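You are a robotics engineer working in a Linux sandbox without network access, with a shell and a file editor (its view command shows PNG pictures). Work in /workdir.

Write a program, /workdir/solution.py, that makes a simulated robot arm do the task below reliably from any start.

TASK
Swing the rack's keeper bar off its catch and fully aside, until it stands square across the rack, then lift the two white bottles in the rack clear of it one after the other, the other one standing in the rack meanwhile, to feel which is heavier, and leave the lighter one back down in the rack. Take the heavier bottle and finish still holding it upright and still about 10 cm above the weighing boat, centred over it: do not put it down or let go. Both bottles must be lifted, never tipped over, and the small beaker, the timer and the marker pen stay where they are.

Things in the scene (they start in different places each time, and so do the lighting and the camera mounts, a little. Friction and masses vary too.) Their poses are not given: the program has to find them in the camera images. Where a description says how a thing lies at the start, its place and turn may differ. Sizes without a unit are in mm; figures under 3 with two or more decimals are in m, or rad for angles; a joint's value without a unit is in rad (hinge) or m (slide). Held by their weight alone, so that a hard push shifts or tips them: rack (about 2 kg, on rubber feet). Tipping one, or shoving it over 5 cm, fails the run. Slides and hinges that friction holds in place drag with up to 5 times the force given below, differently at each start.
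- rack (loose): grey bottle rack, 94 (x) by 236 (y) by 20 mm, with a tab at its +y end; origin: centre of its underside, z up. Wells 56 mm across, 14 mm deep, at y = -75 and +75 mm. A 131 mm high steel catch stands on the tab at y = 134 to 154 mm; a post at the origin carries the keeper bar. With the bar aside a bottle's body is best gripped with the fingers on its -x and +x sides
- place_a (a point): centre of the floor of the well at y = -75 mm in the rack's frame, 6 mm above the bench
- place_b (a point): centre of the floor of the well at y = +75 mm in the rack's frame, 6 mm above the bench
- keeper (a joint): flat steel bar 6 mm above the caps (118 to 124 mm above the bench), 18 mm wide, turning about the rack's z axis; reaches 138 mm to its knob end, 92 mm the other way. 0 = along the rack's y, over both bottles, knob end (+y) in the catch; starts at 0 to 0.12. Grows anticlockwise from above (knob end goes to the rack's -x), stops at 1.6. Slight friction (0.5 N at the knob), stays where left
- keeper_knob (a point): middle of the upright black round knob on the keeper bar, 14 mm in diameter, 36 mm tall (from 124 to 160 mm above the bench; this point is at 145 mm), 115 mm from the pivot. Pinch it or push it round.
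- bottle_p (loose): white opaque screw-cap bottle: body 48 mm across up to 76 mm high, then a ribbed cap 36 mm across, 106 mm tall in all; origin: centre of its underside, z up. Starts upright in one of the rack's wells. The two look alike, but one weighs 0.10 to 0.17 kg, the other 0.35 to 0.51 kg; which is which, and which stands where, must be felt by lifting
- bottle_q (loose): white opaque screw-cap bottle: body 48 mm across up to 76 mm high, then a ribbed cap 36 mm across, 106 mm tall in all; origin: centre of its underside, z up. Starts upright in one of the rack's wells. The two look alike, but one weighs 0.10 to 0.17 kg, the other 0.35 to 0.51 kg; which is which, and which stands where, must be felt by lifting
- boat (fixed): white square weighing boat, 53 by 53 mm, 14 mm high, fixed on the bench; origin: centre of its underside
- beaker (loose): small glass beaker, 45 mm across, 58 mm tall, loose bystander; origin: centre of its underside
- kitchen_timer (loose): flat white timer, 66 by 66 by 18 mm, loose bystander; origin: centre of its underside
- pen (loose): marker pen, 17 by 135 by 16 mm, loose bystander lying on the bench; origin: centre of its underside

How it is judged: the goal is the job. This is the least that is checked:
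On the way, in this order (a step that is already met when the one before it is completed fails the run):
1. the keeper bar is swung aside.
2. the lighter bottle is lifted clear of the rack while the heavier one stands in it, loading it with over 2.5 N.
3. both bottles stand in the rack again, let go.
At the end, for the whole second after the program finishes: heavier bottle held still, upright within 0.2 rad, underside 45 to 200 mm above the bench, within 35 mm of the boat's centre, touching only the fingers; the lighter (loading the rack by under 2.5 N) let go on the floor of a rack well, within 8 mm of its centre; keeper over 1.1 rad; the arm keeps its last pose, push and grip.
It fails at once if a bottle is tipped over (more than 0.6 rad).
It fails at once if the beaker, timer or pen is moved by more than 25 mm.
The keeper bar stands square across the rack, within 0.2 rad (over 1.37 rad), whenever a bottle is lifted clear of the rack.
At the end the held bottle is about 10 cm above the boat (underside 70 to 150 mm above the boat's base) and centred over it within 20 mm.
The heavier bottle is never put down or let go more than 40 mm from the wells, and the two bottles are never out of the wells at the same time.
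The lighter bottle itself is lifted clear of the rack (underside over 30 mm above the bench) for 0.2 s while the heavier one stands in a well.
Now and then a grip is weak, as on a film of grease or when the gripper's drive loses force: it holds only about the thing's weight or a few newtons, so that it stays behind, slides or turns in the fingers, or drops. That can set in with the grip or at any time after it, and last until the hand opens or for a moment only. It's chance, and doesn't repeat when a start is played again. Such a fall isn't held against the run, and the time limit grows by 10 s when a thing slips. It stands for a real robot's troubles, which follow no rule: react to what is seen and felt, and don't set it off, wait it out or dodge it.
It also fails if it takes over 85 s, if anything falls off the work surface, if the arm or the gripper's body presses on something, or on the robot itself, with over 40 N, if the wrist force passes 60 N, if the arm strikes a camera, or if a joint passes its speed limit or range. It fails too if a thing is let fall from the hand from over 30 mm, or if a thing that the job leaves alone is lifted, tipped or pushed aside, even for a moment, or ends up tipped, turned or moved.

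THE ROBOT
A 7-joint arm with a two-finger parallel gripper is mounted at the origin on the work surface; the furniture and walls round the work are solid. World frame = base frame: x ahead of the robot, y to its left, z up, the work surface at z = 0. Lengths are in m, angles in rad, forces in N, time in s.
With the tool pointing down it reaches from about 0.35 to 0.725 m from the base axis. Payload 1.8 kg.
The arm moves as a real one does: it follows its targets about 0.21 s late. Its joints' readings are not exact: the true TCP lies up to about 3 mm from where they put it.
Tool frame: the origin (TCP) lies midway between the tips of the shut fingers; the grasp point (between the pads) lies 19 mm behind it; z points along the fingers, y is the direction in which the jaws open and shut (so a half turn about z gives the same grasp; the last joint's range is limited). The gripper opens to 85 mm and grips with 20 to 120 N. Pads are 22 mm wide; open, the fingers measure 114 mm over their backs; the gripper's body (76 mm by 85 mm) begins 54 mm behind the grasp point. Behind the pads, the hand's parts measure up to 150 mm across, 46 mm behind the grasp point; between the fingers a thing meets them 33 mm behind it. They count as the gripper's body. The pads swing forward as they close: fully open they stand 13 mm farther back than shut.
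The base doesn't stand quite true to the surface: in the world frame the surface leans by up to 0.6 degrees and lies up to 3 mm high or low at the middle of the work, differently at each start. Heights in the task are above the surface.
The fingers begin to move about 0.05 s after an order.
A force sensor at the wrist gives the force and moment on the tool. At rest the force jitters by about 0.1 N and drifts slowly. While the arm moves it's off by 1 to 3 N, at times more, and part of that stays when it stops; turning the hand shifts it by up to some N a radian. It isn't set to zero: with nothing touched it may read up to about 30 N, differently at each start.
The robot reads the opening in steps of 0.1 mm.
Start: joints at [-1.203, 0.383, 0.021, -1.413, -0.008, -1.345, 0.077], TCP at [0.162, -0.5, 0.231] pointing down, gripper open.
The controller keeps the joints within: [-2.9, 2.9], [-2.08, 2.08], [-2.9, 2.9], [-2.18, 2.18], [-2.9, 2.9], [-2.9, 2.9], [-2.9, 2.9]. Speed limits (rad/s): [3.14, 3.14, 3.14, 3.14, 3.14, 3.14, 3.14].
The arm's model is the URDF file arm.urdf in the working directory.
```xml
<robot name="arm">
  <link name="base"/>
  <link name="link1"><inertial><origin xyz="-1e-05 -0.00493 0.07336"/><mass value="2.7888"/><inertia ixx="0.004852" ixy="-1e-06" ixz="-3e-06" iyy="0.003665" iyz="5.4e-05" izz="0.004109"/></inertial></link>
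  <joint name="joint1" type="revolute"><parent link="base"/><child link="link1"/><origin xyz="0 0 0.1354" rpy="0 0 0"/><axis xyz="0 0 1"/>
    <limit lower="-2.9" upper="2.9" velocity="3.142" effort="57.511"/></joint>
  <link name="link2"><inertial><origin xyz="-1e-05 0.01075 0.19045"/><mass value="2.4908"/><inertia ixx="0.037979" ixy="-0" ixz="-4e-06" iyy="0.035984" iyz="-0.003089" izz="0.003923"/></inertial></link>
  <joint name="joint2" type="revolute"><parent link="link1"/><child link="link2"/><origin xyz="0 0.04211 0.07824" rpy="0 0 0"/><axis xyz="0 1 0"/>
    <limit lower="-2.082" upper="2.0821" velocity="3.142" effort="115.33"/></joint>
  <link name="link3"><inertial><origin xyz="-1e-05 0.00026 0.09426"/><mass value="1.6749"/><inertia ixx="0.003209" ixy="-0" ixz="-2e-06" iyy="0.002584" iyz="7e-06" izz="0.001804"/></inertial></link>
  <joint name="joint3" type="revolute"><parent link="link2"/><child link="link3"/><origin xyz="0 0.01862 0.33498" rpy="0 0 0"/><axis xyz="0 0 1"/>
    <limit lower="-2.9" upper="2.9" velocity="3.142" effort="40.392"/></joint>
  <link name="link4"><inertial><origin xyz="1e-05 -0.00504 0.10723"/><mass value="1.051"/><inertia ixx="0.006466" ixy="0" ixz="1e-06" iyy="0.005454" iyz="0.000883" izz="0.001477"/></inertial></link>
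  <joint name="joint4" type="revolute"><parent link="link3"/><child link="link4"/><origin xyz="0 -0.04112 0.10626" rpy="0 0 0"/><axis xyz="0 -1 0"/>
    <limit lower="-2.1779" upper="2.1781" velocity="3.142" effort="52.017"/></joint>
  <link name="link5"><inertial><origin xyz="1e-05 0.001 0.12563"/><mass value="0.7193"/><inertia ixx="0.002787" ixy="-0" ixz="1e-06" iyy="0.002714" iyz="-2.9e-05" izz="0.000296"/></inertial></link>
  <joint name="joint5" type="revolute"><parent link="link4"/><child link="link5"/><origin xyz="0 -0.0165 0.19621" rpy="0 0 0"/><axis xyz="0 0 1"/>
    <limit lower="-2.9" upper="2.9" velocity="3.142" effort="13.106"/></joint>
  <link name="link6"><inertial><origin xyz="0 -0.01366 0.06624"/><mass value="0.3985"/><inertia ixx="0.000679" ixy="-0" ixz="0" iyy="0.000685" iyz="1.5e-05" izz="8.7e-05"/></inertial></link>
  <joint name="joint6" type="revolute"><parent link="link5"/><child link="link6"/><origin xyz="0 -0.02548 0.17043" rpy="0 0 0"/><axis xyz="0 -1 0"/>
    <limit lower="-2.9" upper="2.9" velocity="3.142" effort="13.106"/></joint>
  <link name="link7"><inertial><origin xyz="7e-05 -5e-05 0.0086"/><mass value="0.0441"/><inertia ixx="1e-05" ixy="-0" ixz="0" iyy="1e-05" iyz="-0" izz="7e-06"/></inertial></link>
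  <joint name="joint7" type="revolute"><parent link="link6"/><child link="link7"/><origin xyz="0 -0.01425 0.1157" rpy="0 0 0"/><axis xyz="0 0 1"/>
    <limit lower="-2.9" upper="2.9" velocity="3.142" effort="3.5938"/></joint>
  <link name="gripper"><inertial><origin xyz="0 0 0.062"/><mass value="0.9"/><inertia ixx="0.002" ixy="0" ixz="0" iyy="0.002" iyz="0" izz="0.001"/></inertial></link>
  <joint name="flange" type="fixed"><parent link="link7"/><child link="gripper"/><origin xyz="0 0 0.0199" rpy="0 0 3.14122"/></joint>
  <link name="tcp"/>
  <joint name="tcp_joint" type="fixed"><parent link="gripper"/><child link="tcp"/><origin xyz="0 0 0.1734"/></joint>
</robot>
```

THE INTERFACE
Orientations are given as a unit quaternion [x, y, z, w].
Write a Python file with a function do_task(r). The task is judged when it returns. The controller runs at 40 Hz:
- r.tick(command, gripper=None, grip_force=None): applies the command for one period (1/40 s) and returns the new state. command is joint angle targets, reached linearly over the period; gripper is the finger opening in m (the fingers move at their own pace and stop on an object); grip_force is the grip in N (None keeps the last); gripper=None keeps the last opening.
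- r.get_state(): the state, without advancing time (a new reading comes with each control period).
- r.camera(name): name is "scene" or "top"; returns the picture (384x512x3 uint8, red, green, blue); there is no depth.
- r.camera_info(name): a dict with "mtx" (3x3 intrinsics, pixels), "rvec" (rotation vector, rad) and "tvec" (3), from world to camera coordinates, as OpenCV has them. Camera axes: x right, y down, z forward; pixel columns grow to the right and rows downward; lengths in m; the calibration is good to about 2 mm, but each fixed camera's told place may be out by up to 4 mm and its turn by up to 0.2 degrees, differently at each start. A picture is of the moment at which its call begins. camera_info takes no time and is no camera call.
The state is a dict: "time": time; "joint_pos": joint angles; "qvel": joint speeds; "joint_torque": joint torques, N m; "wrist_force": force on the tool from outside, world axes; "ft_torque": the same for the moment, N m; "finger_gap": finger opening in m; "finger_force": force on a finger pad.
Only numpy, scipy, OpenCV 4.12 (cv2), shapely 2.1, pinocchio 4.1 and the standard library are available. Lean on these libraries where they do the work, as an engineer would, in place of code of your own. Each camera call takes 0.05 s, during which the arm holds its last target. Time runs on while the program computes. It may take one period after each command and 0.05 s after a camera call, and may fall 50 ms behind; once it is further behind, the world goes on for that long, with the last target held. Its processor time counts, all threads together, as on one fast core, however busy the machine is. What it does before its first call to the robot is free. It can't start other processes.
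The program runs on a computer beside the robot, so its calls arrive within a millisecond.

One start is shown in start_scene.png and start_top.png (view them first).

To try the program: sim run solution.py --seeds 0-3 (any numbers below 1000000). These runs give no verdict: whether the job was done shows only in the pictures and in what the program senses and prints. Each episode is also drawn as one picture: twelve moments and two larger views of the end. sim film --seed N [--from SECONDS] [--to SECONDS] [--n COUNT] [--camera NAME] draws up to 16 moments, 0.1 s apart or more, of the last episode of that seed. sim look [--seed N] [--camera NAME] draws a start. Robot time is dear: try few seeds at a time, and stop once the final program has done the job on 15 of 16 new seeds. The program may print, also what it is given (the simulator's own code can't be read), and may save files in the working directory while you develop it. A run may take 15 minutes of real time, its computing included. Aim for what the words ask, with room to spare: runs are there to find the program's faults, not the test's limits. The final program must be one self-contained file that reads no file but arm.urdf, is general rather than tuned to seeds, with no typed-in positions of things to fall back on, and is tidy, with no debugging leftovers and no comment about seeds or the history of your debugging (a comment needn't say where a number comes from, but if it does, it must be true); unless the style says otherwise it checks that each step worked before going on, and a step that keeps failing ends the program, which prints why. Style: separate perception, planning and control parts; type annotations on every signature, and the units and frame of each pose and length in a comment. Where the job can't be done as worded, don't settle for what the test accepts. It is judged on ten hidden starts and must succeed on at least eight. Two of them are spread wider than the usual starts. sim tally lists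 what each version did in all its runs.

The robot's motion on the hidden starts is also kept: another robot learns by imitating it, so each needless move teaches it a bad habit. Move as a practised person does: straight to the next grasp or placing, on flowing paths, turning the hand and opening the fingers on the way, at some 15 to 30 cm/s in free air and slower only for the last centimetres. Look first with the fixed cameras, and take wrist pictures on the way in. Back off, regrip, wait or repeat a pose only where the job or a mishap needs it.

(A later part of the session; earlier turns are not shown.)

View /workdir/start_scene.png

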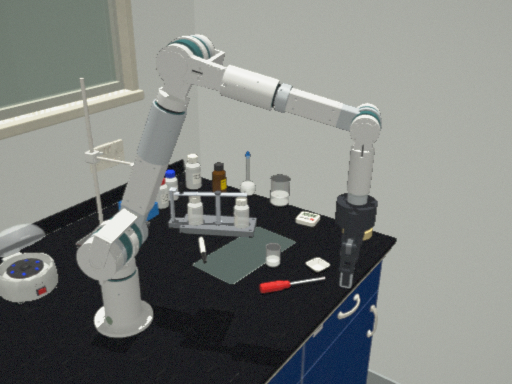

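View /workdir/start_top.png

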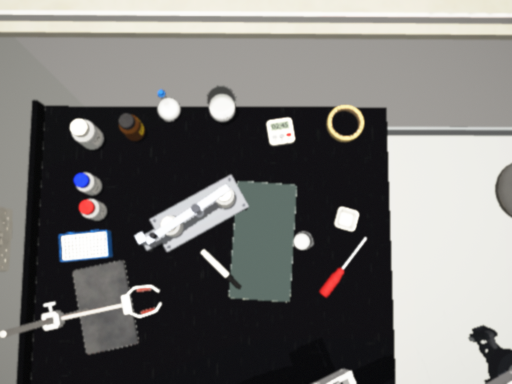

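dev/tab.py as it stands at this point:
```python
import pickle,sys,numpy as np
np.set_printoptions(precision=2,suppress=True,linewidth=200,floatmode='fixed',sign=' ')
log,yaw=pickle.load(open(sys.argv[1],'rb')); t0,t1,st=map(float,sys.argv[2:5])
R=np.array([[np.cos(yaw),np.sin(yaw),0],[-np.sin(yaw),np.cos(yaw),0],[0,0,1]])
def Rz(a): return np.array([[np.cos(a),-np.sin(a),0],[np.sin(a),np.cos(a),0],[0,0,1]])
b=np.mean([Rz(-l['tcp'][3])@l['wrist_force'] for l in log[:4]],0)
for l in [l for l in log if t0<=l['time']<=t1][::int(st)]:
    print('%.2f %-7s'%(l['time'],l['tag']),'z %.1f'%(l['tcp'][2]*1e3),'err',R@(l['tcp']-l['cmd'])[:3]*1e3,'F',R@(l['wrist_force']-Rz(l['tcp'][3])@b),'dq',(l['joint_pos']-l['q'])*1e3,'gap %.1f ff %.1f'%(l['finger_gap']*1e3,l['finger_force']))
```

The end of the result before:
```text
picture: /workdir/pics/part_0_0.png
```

```bash
cd /workdir; python dev/tab.py dev/log.pkl 17.8 18.6 1 | cut -c1-90,140-; python dev/tab.py dev/log.pkl 19.4 20.1 2| cut -c1-90,140-;python dev/tab.py dev/log.pkl 15.1 16.3 2| cut -c1-90,140-
```

View /workdir/pics/part_0_0.png

View /workdir/pics/a.png

```text
17.81 z52     z 52.1 err [-0.04 -0.26  0.07] F [ 0.37 -0.01 -0.52] dq [-0.04 -0.05 -0.20  
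17.83 z52     z 52.1 err [-0.03 -0.29  0.06] F [ 0.24  0.11 -0.51] dq [-0.07 -0.04 -0.20  
17.86 z52     z 52.1 err [-0.01 -0.25  0.05] F [ 0.55  0.17 -0.65] dq [-0.04 -0.01 -0.17  
17.88 z52     z 52.1 err [-0.03 -0.18  0.05] F [ 0.41  0.10 -0.45] dq [-0.05 -0.04 -0.16  
17.91 z52     z 52.0 err [-0.05 -0.08  0.05] F [ 0.42  0.23 -0.61] dq [-0.02 -0.05 -0.17  
17.93 z52     z 52.0 err [-0.05 -0.04  0.05] F [ 0.56  0.15 -0.23] dq [-0.00 -0.05 -0.16  
17.96 z52     z 52.0 err [-0.05 -0.07  0.03] F [ 0.57  0.01 -0.54] dq [-0.03 -0.01 -0.15  
17.98 z52     z 52.0 err [-0.04 -0.12  0.04] F [ 0.29  0.13 -0.46] dq [-0.04 -0.03 -0.18  
18.01 z52     z 52.1 err [-0.01 -0.21  0.06] F [ 0.49 -0.08 -0.13] dq [-0.09 -0.04 -0.19  
18.03 z52     z 52.1 err [-0.02 -0.21  0.05] F [ 0.76 -0.18 -0.08] dq [-0.06 -0.03 -0.18  
18.06 z52     z 52.5 err [-0.62 -0.20  0.49] F [-2.82 -1.60 -4.21] dq [ 0.04 -0.81 -0.42 -
18.08 z52     z 52.4 err [-0.64 -0.08  0.38] F [-3.71  0.37  9.53] dq [ 0.02 -0.59 -0.37  
18.11 z52     z 52.4 err [-0.64 -0.10  0.42] F [-2.67 -0.06  4.17] dq [ 0.17 -0.87 -0.54 -
18.13 z52     z 52.4 err [-0.61 -0.08  0.38] F [-3.61  0.38 10.34] dq [ 0.05 -0.57 -0.25  
18.16 z52     z 52.4 err [-0.65 -0.10  0.40] F [-2.73 -0.07  4.90] dq [ 0.06 -0.83 -0.50 -
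18.18 z52     z 52.4 err [-0.64 -0.10  0.39] F [-3.10  0.08  8.56] dq [ 0.05 -0.68 -0.39 -
18.21 z52     z 52.4 err [-0.64 -0.10  0.40] F [-3.36  0.10  6.38] dq [ 0.13 -0.75 -0.44 -
18.23 z52     z 52.4 err [-0.64 -0.07  0.35] F [-3.10 -0.39  6.48] dq [ 0.10 -0.70 -0.42 -
18.26 z52     z 52.3 err [-0.64 -0.05  0.28] F [-2.73 -0.07  6.43] dq [ 0.04 -0.53 -0.39 -
18.28 z52     z 52.2 err [-0.68 -0.06  0.22] F [-2.18 -0.14  4.37] dq [ 0.04 -0.51 -0.44 -
18.31 z52     z 52.1 err [-0.69 -0.07  0.08] F [-1.90 -0.51  3.18] dq [ 0.07 -0.37 -0.43 -
18.33 z52     z 51.9 err [-0.67 -0.03 -0.10] F [-1.23 -0.55  2.16] dq [-0.04 -0.05 -0.32 -
18.36 z52     z 51.9 err [-0.70 -0.06 -0.12] F [-1.09 -0.30  0.55] dq [-0.08 -0.11 -0.39 -
18.38 z52     z 51.9 err [-0.72 -0.04 -0.14] F [-0.67  0.01  1.05] dq [-0.01 -0.10 -0.36 -
18.41 z52     z 51.7 err [-0.47  0.07 -0.28] F [ 0.11 -0.08 -0.10] dq [ 0.01  0.06 -0.29 -
18.43 z52     z 51.8 err [ 0.20  0.06 -0.25] F [ 0.23  0.07  0.13] dq [ 0.04  0.09 -0.27 -
18.46 z52     z 51.8 err [ 0.72 -0.05 -0.17] F [ 0.64 -0.17  0.38] dq [-0.03  0.06 -0.31 -
18.48 z52     z 51.9 err [ 1.13 -0.08 -0.10] F [ 0.86 -0.45 -0.12] dq [-0.10 -0.03 -0.38 -
18.51 z52     z 51.8 err [ 1.29 -0.14 -0.15] F [ 0.86 -0.08  0.29] dq [-0.12  0.04 -0.37 -
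18.53 z52     z 51.8 err [ 1.26 -0.01 -0.22] F [ 0.73 -0.23  0.51] dq [-0.11  0.13 -0.34 -
18.56 z52     z 51.8 err [ 1.16  0.21 -0.22] F [ 0.13  0.10  0.50] dq [-0.05  0.08 -0.32 -
18.58 z52     z 51.8 err [ 1.10  0.32 -0.20] F [ 0.67  0.02  0.36] dq [ 0.03  0.04 -0.24 -
19.41 z48     z 48.1 err [ 0.12 -0.09  0.07] F [ 0.65  0.02 -0.16] dq [-0.05 -0.07 -0.31  
19.46 z48     z 48.0 err [ 0.11 -0.06  0.04] F [ 0.63  0.11 -0.10] dq [-0.04 -0.04 -0.30  
19.51 z48     z 48.4 err [-0.80 -0.12  0.41] F [-0.11 -0.22  0.34] dq [ 0.19 -0.65 -0.32  
19.56 z48     z 48.4 err [-0.73 -0.15  0.41] F [ 0.52  0.48  4.07] dq [ 0.02 -0.47 -0.23  
19.61 z48     z 48.4 err [-0.73 -0.13  0.42] F [ 0.39  0.92  5.17] dq [ 0.12 -0.45 -0.14  
19.66 z48     z 48.4 err [-0.79 -0.16  0.35] F [ 0.25  1.41  5.33] dq [ 0.02 -0.41 -0.20  
19.71 z48     z 48.3 err [-0.79 -0.16  0.33] F [ 0.43  0.76  3.76] dq [ 0.10 -0.41 -0.22  
19.76 z48     z 48.0 err [-0.79 -0.18  0.05] F [ 0.60  0.52  1.34] dq [-0.03 -0.06 -0.24  
19.81 z48     z 48.0 err [-0.78 -0.18  0.02] F [ 0.61  0.26  0.54] dq [ 0.00 -0.04 -0.28  
19.86 z48     z 48.0 err [-0.77 -0.15  0.04] F [ 0.04  0.16  0.94] dq [-0.02 -0.10 -0.28 -
19.91 z48     z 48.0 err [-0.48 -0.10 -0.04] F [ 0.85  0.16 -0.00] dq [-0.01 -0.03 -0.20 -
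19.96 z48     z 48.0 err [ 0.19 -0.26 -0.02] F [ 0.90  0.15  0.72] dq [-0.04  0.02 -0.25 -
20.01 z48     z 48.0 err [ 0.34 -0.39 -0.04] F [ 0.71  0.17 -0.03] dq [-0.05  0.07 -0.33 -
20.06 z48     z 47.9 err [ 0.26 -0.14 -0.07] F [ 1.04  0.20  0.07] dq [-0.05  0.08 -0.25 -
15.11 down    z 74.8 err [-0.54  0.86 12.81] F [-0.43  0.78 -4.52] dq [  0.04 -14.07   0.7
15.16 down    z 71.0 err [-0.43  0.71  8.97] F [-0.80  0.47 -4.40] dq [  0.01  -9.80   0.6
15.21 down    z 67.7 err [-0.68  0.33  5.80] F [-0.67 -0.51 -4.56] dq [ -0.15  -6.47   0.5
15.26 down    z 65.2 err [-0.72  0.41  3.45] F [-0.25 -0.14 -5.46] dq [-0.16 -3.87  0.65  
15.31 down    z 64.0 err [-0.72  0.55  2.56] F [-0.68 -0.07 -4.71] dq [ 0.08 -2.91  0.64  
15.36 down    z 63.1 err [-0.72  0.68  2.25] F [-0.47 -0.31 -4.73] dq [-0.03 -2.62  0.68  
15.41 down    z 62.5 err [-0.71  0.62  2.29] F [-0.91 -0.43 -3.99] dq [ 0.05 -2.69  0.70  
15.46 down    z 61.9 err [-0.72  0.59  2.54] F [-0.84  0.24 -3.91] dq [-0.01 -3.02  0.68  
15.51 down    z 61.3 err [-0.71  0.62  2.87] F [-1.49 -0.25 -4.24] dq [ 0.06 -3.43  0.71  
15.56 down    z 60.7 err [-0.71  0.63  3.13] F [-1.67 -0.71 -4.07] dq [ 0.02 -3.76  0.73  
15.61 down    z 59.9 err [-0.71  0.64  3.24] F [-1.35 -0.33 -4.13] dq [ 0.06 -3.89  0.74  
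15.66 down    z 59.0 err [-0.71  0.60  3.23] F [-0.79 -0.37 -4.65] dq [ 0.02 -3.91  0.73  
15.71 down    z 58.4 err [-0.68  0.69  3.24] F [-1.70  0.71 -1.11] dq [ 0.03 -3.82  0.80  
15.76 down    z 58.3 err [-0.67  0.69  3.70] F [-2.85  0.37  2.35] dq [ 0.18 -4.45  0.77  
15.81 down    z 58.2 err [-0.64  0.68  4.00] F [-4.66  0.13  5.27] dq [ 0.19 -4.90  0.69  
15.86 down    z 58.2 err [-0.64  0.68  4.17] F [-5.59  0.41  7.68] dq [ 0.25 -5.23  0.68  
15.91 down    z 58.2 err [-0.63  0.69  4.19] F [-6.25  0.84  9.28] dq [ 0.27 -5.33  0.66  
15.96 down    z 58.2 err [-0.62  0.67  4.18] F [-6.72  0.50 10.51] dq [ 0.26 -5.41  0.64  
16.01 down    z 58.2 err [-0.62  0.69  4.17] F [-6.91  0.65 11.31] dq [ 0.29 -5.47  0.63  
16.06 down    z 58.2 err [-0.62  0.68  4.16] F [-6.88  0.40 11.58] dq [ 0.27 -5.51  0.64  
16.11 down    z 58.2 err [-0.62  0.68  4.18] F [-7.32  0.43 11.78] dq [ 0.30 -5.56  0.63  
16.16 down    z 58.2 err [-0.62  0.67  4.16] F [-7.21  0.75 12.09] dq [ 0.27 -5.57  0.63  
16.21 down    z 58.2 err [-0.62  0.69  4.15] F [-7.55  0.52 12.22] dq [ 0.29 -5.57  0.66  
16.26 down    z 58.2 err [-0.61  0.70  4.16] F [-7.25  0.69 12.37] dq [ 0.29 -5.58  0.65
```

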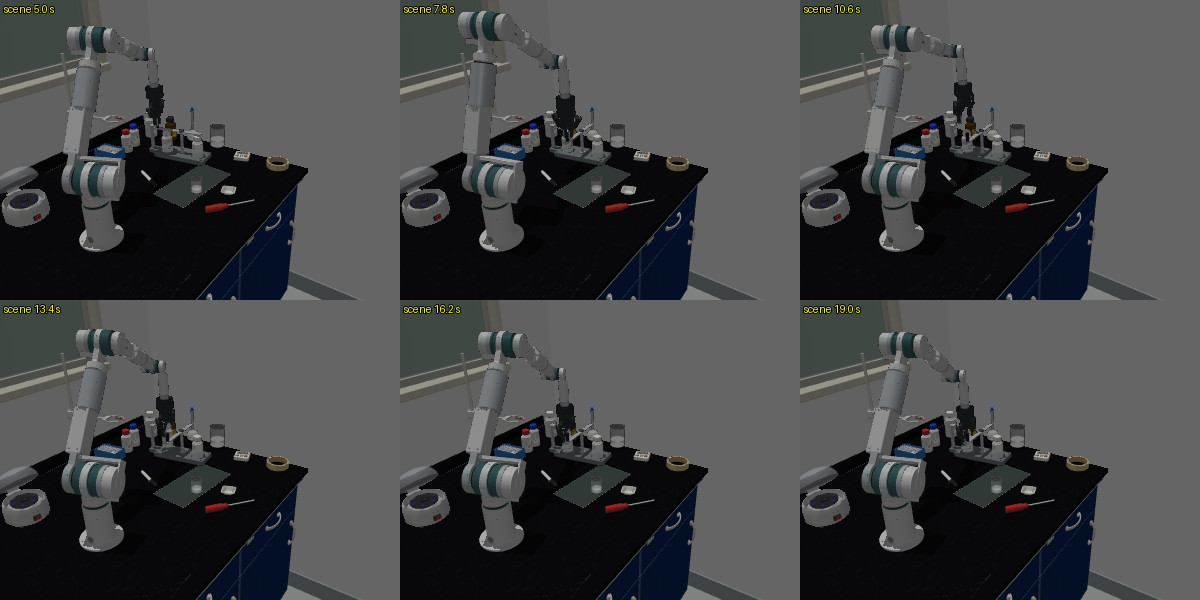

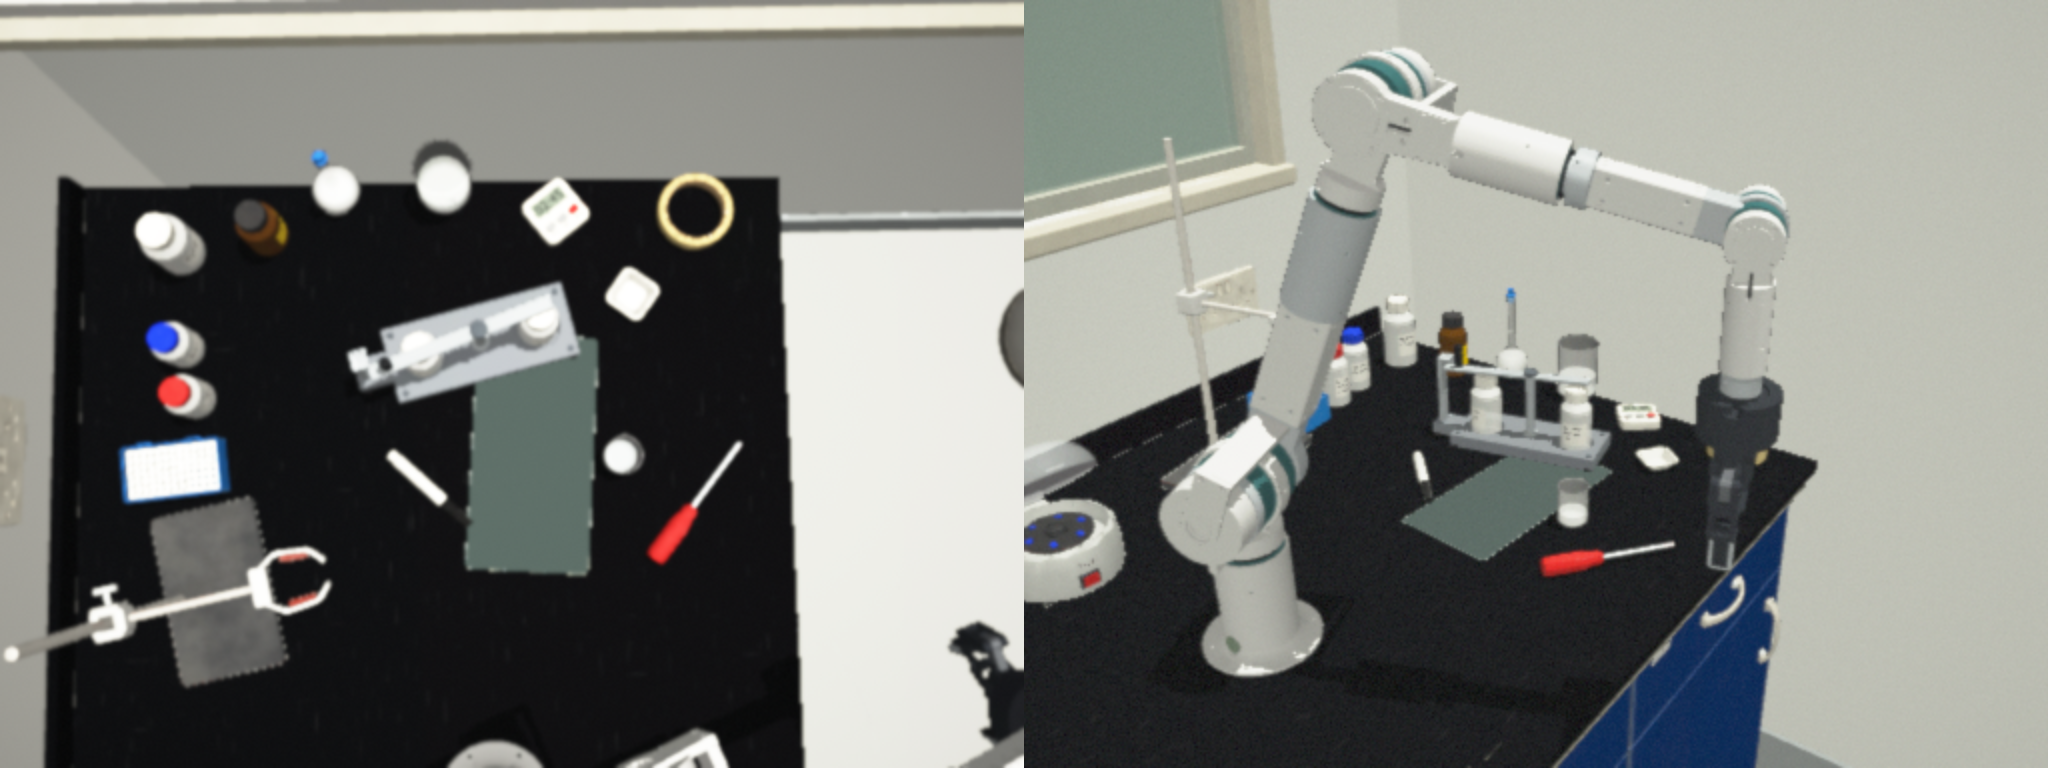

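```bash
cd /workdir; python - <<'E'
import pickle,glob,cv2,numpy as np
d=pickle.load(open(sorted(glob.glob('data/cap*.pkl'))[0],'rb'))
P={c:d[c+'_info']['mtx']@np.c_[cv2.Rodrigues(d[c+'_info']['rvec'])[0],d[c+'_info']['tvec']] for c in('top','scene')}
X=cv2.triangulatePoints(P['top'],P['scene'],np.array([55.,310]),np.array([83.,150])); X=(X[:3]/X[3]).ravel(); print(X)
for uv in [(163,280),(164,292),(146,274),(150,305),(130,290)]:
    H=P['top']@np.array([[1,0,0],[0,1,0],[0,0,X[2]],[0,0,1]]); p=np.linalg.solve(H,[*uv,1]); print(p[:2]/p[2])
log,yaw=pickle.load(open('dev/log.pkl','rb'))
print([round((np.hypot(l['tcp'][0]-.59264,l['tcp'][1]-.12127)-.115)*1e3,1) for l in log if l['tag']=='swing'][::4])
E
python dev/tab.py dev/log.pkl 18.1 18.5 1 | cut -c1-20,130-
```

```text
[0.25302247 0.38766719 0.26466149]
[0.30800548 0.16950958]
[0.28378097 0.16756555]
[0.32081463 0.20414705]
[0.25825876 0.19608322]
[0.28917496 0.23671677]
[np.float64(0.9), np.float64(0.9), np.float64(0.9), np.float64(-0.1), np.float64(-0.0), np.float64(-0.2), np.float64(-0.1), np.float64(-0.2), np.float64(-0.0), np.float64(0.2), np.float64(0.2), np.float64(0.0), np.float64(-0.3), np.float64(-0.6), np.float64(-0.7), np.float64(-0.0), np.float64(0.4), np.float64(0.7), np.float64(0.9), np.float64(1.1), np.float64(1.1), np.float64(0.9), np.float64(0.6), np.float64(0.4), np.float64(0.3), np.float64(0.2)]
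18.11 z52     z 52.49
18.13 z52     z 52.49
18.16 z52     z 52.49
18.18 z52     z 52.49
18.21 z52     z 52.49
18.23 z52     z 52.48
18.26 z52     z 52.32
18.28 z52     z 52.21
18.31 z52     z 52.14
18.33 z52     z 51.97
18.36 z52     z 51.96
18.38 z52     z 51.92
18.41 z52     z 51.7
18.43 z52     z 51.8
18.46 z52     z 51.8
18.48 z52     z 51.9
```

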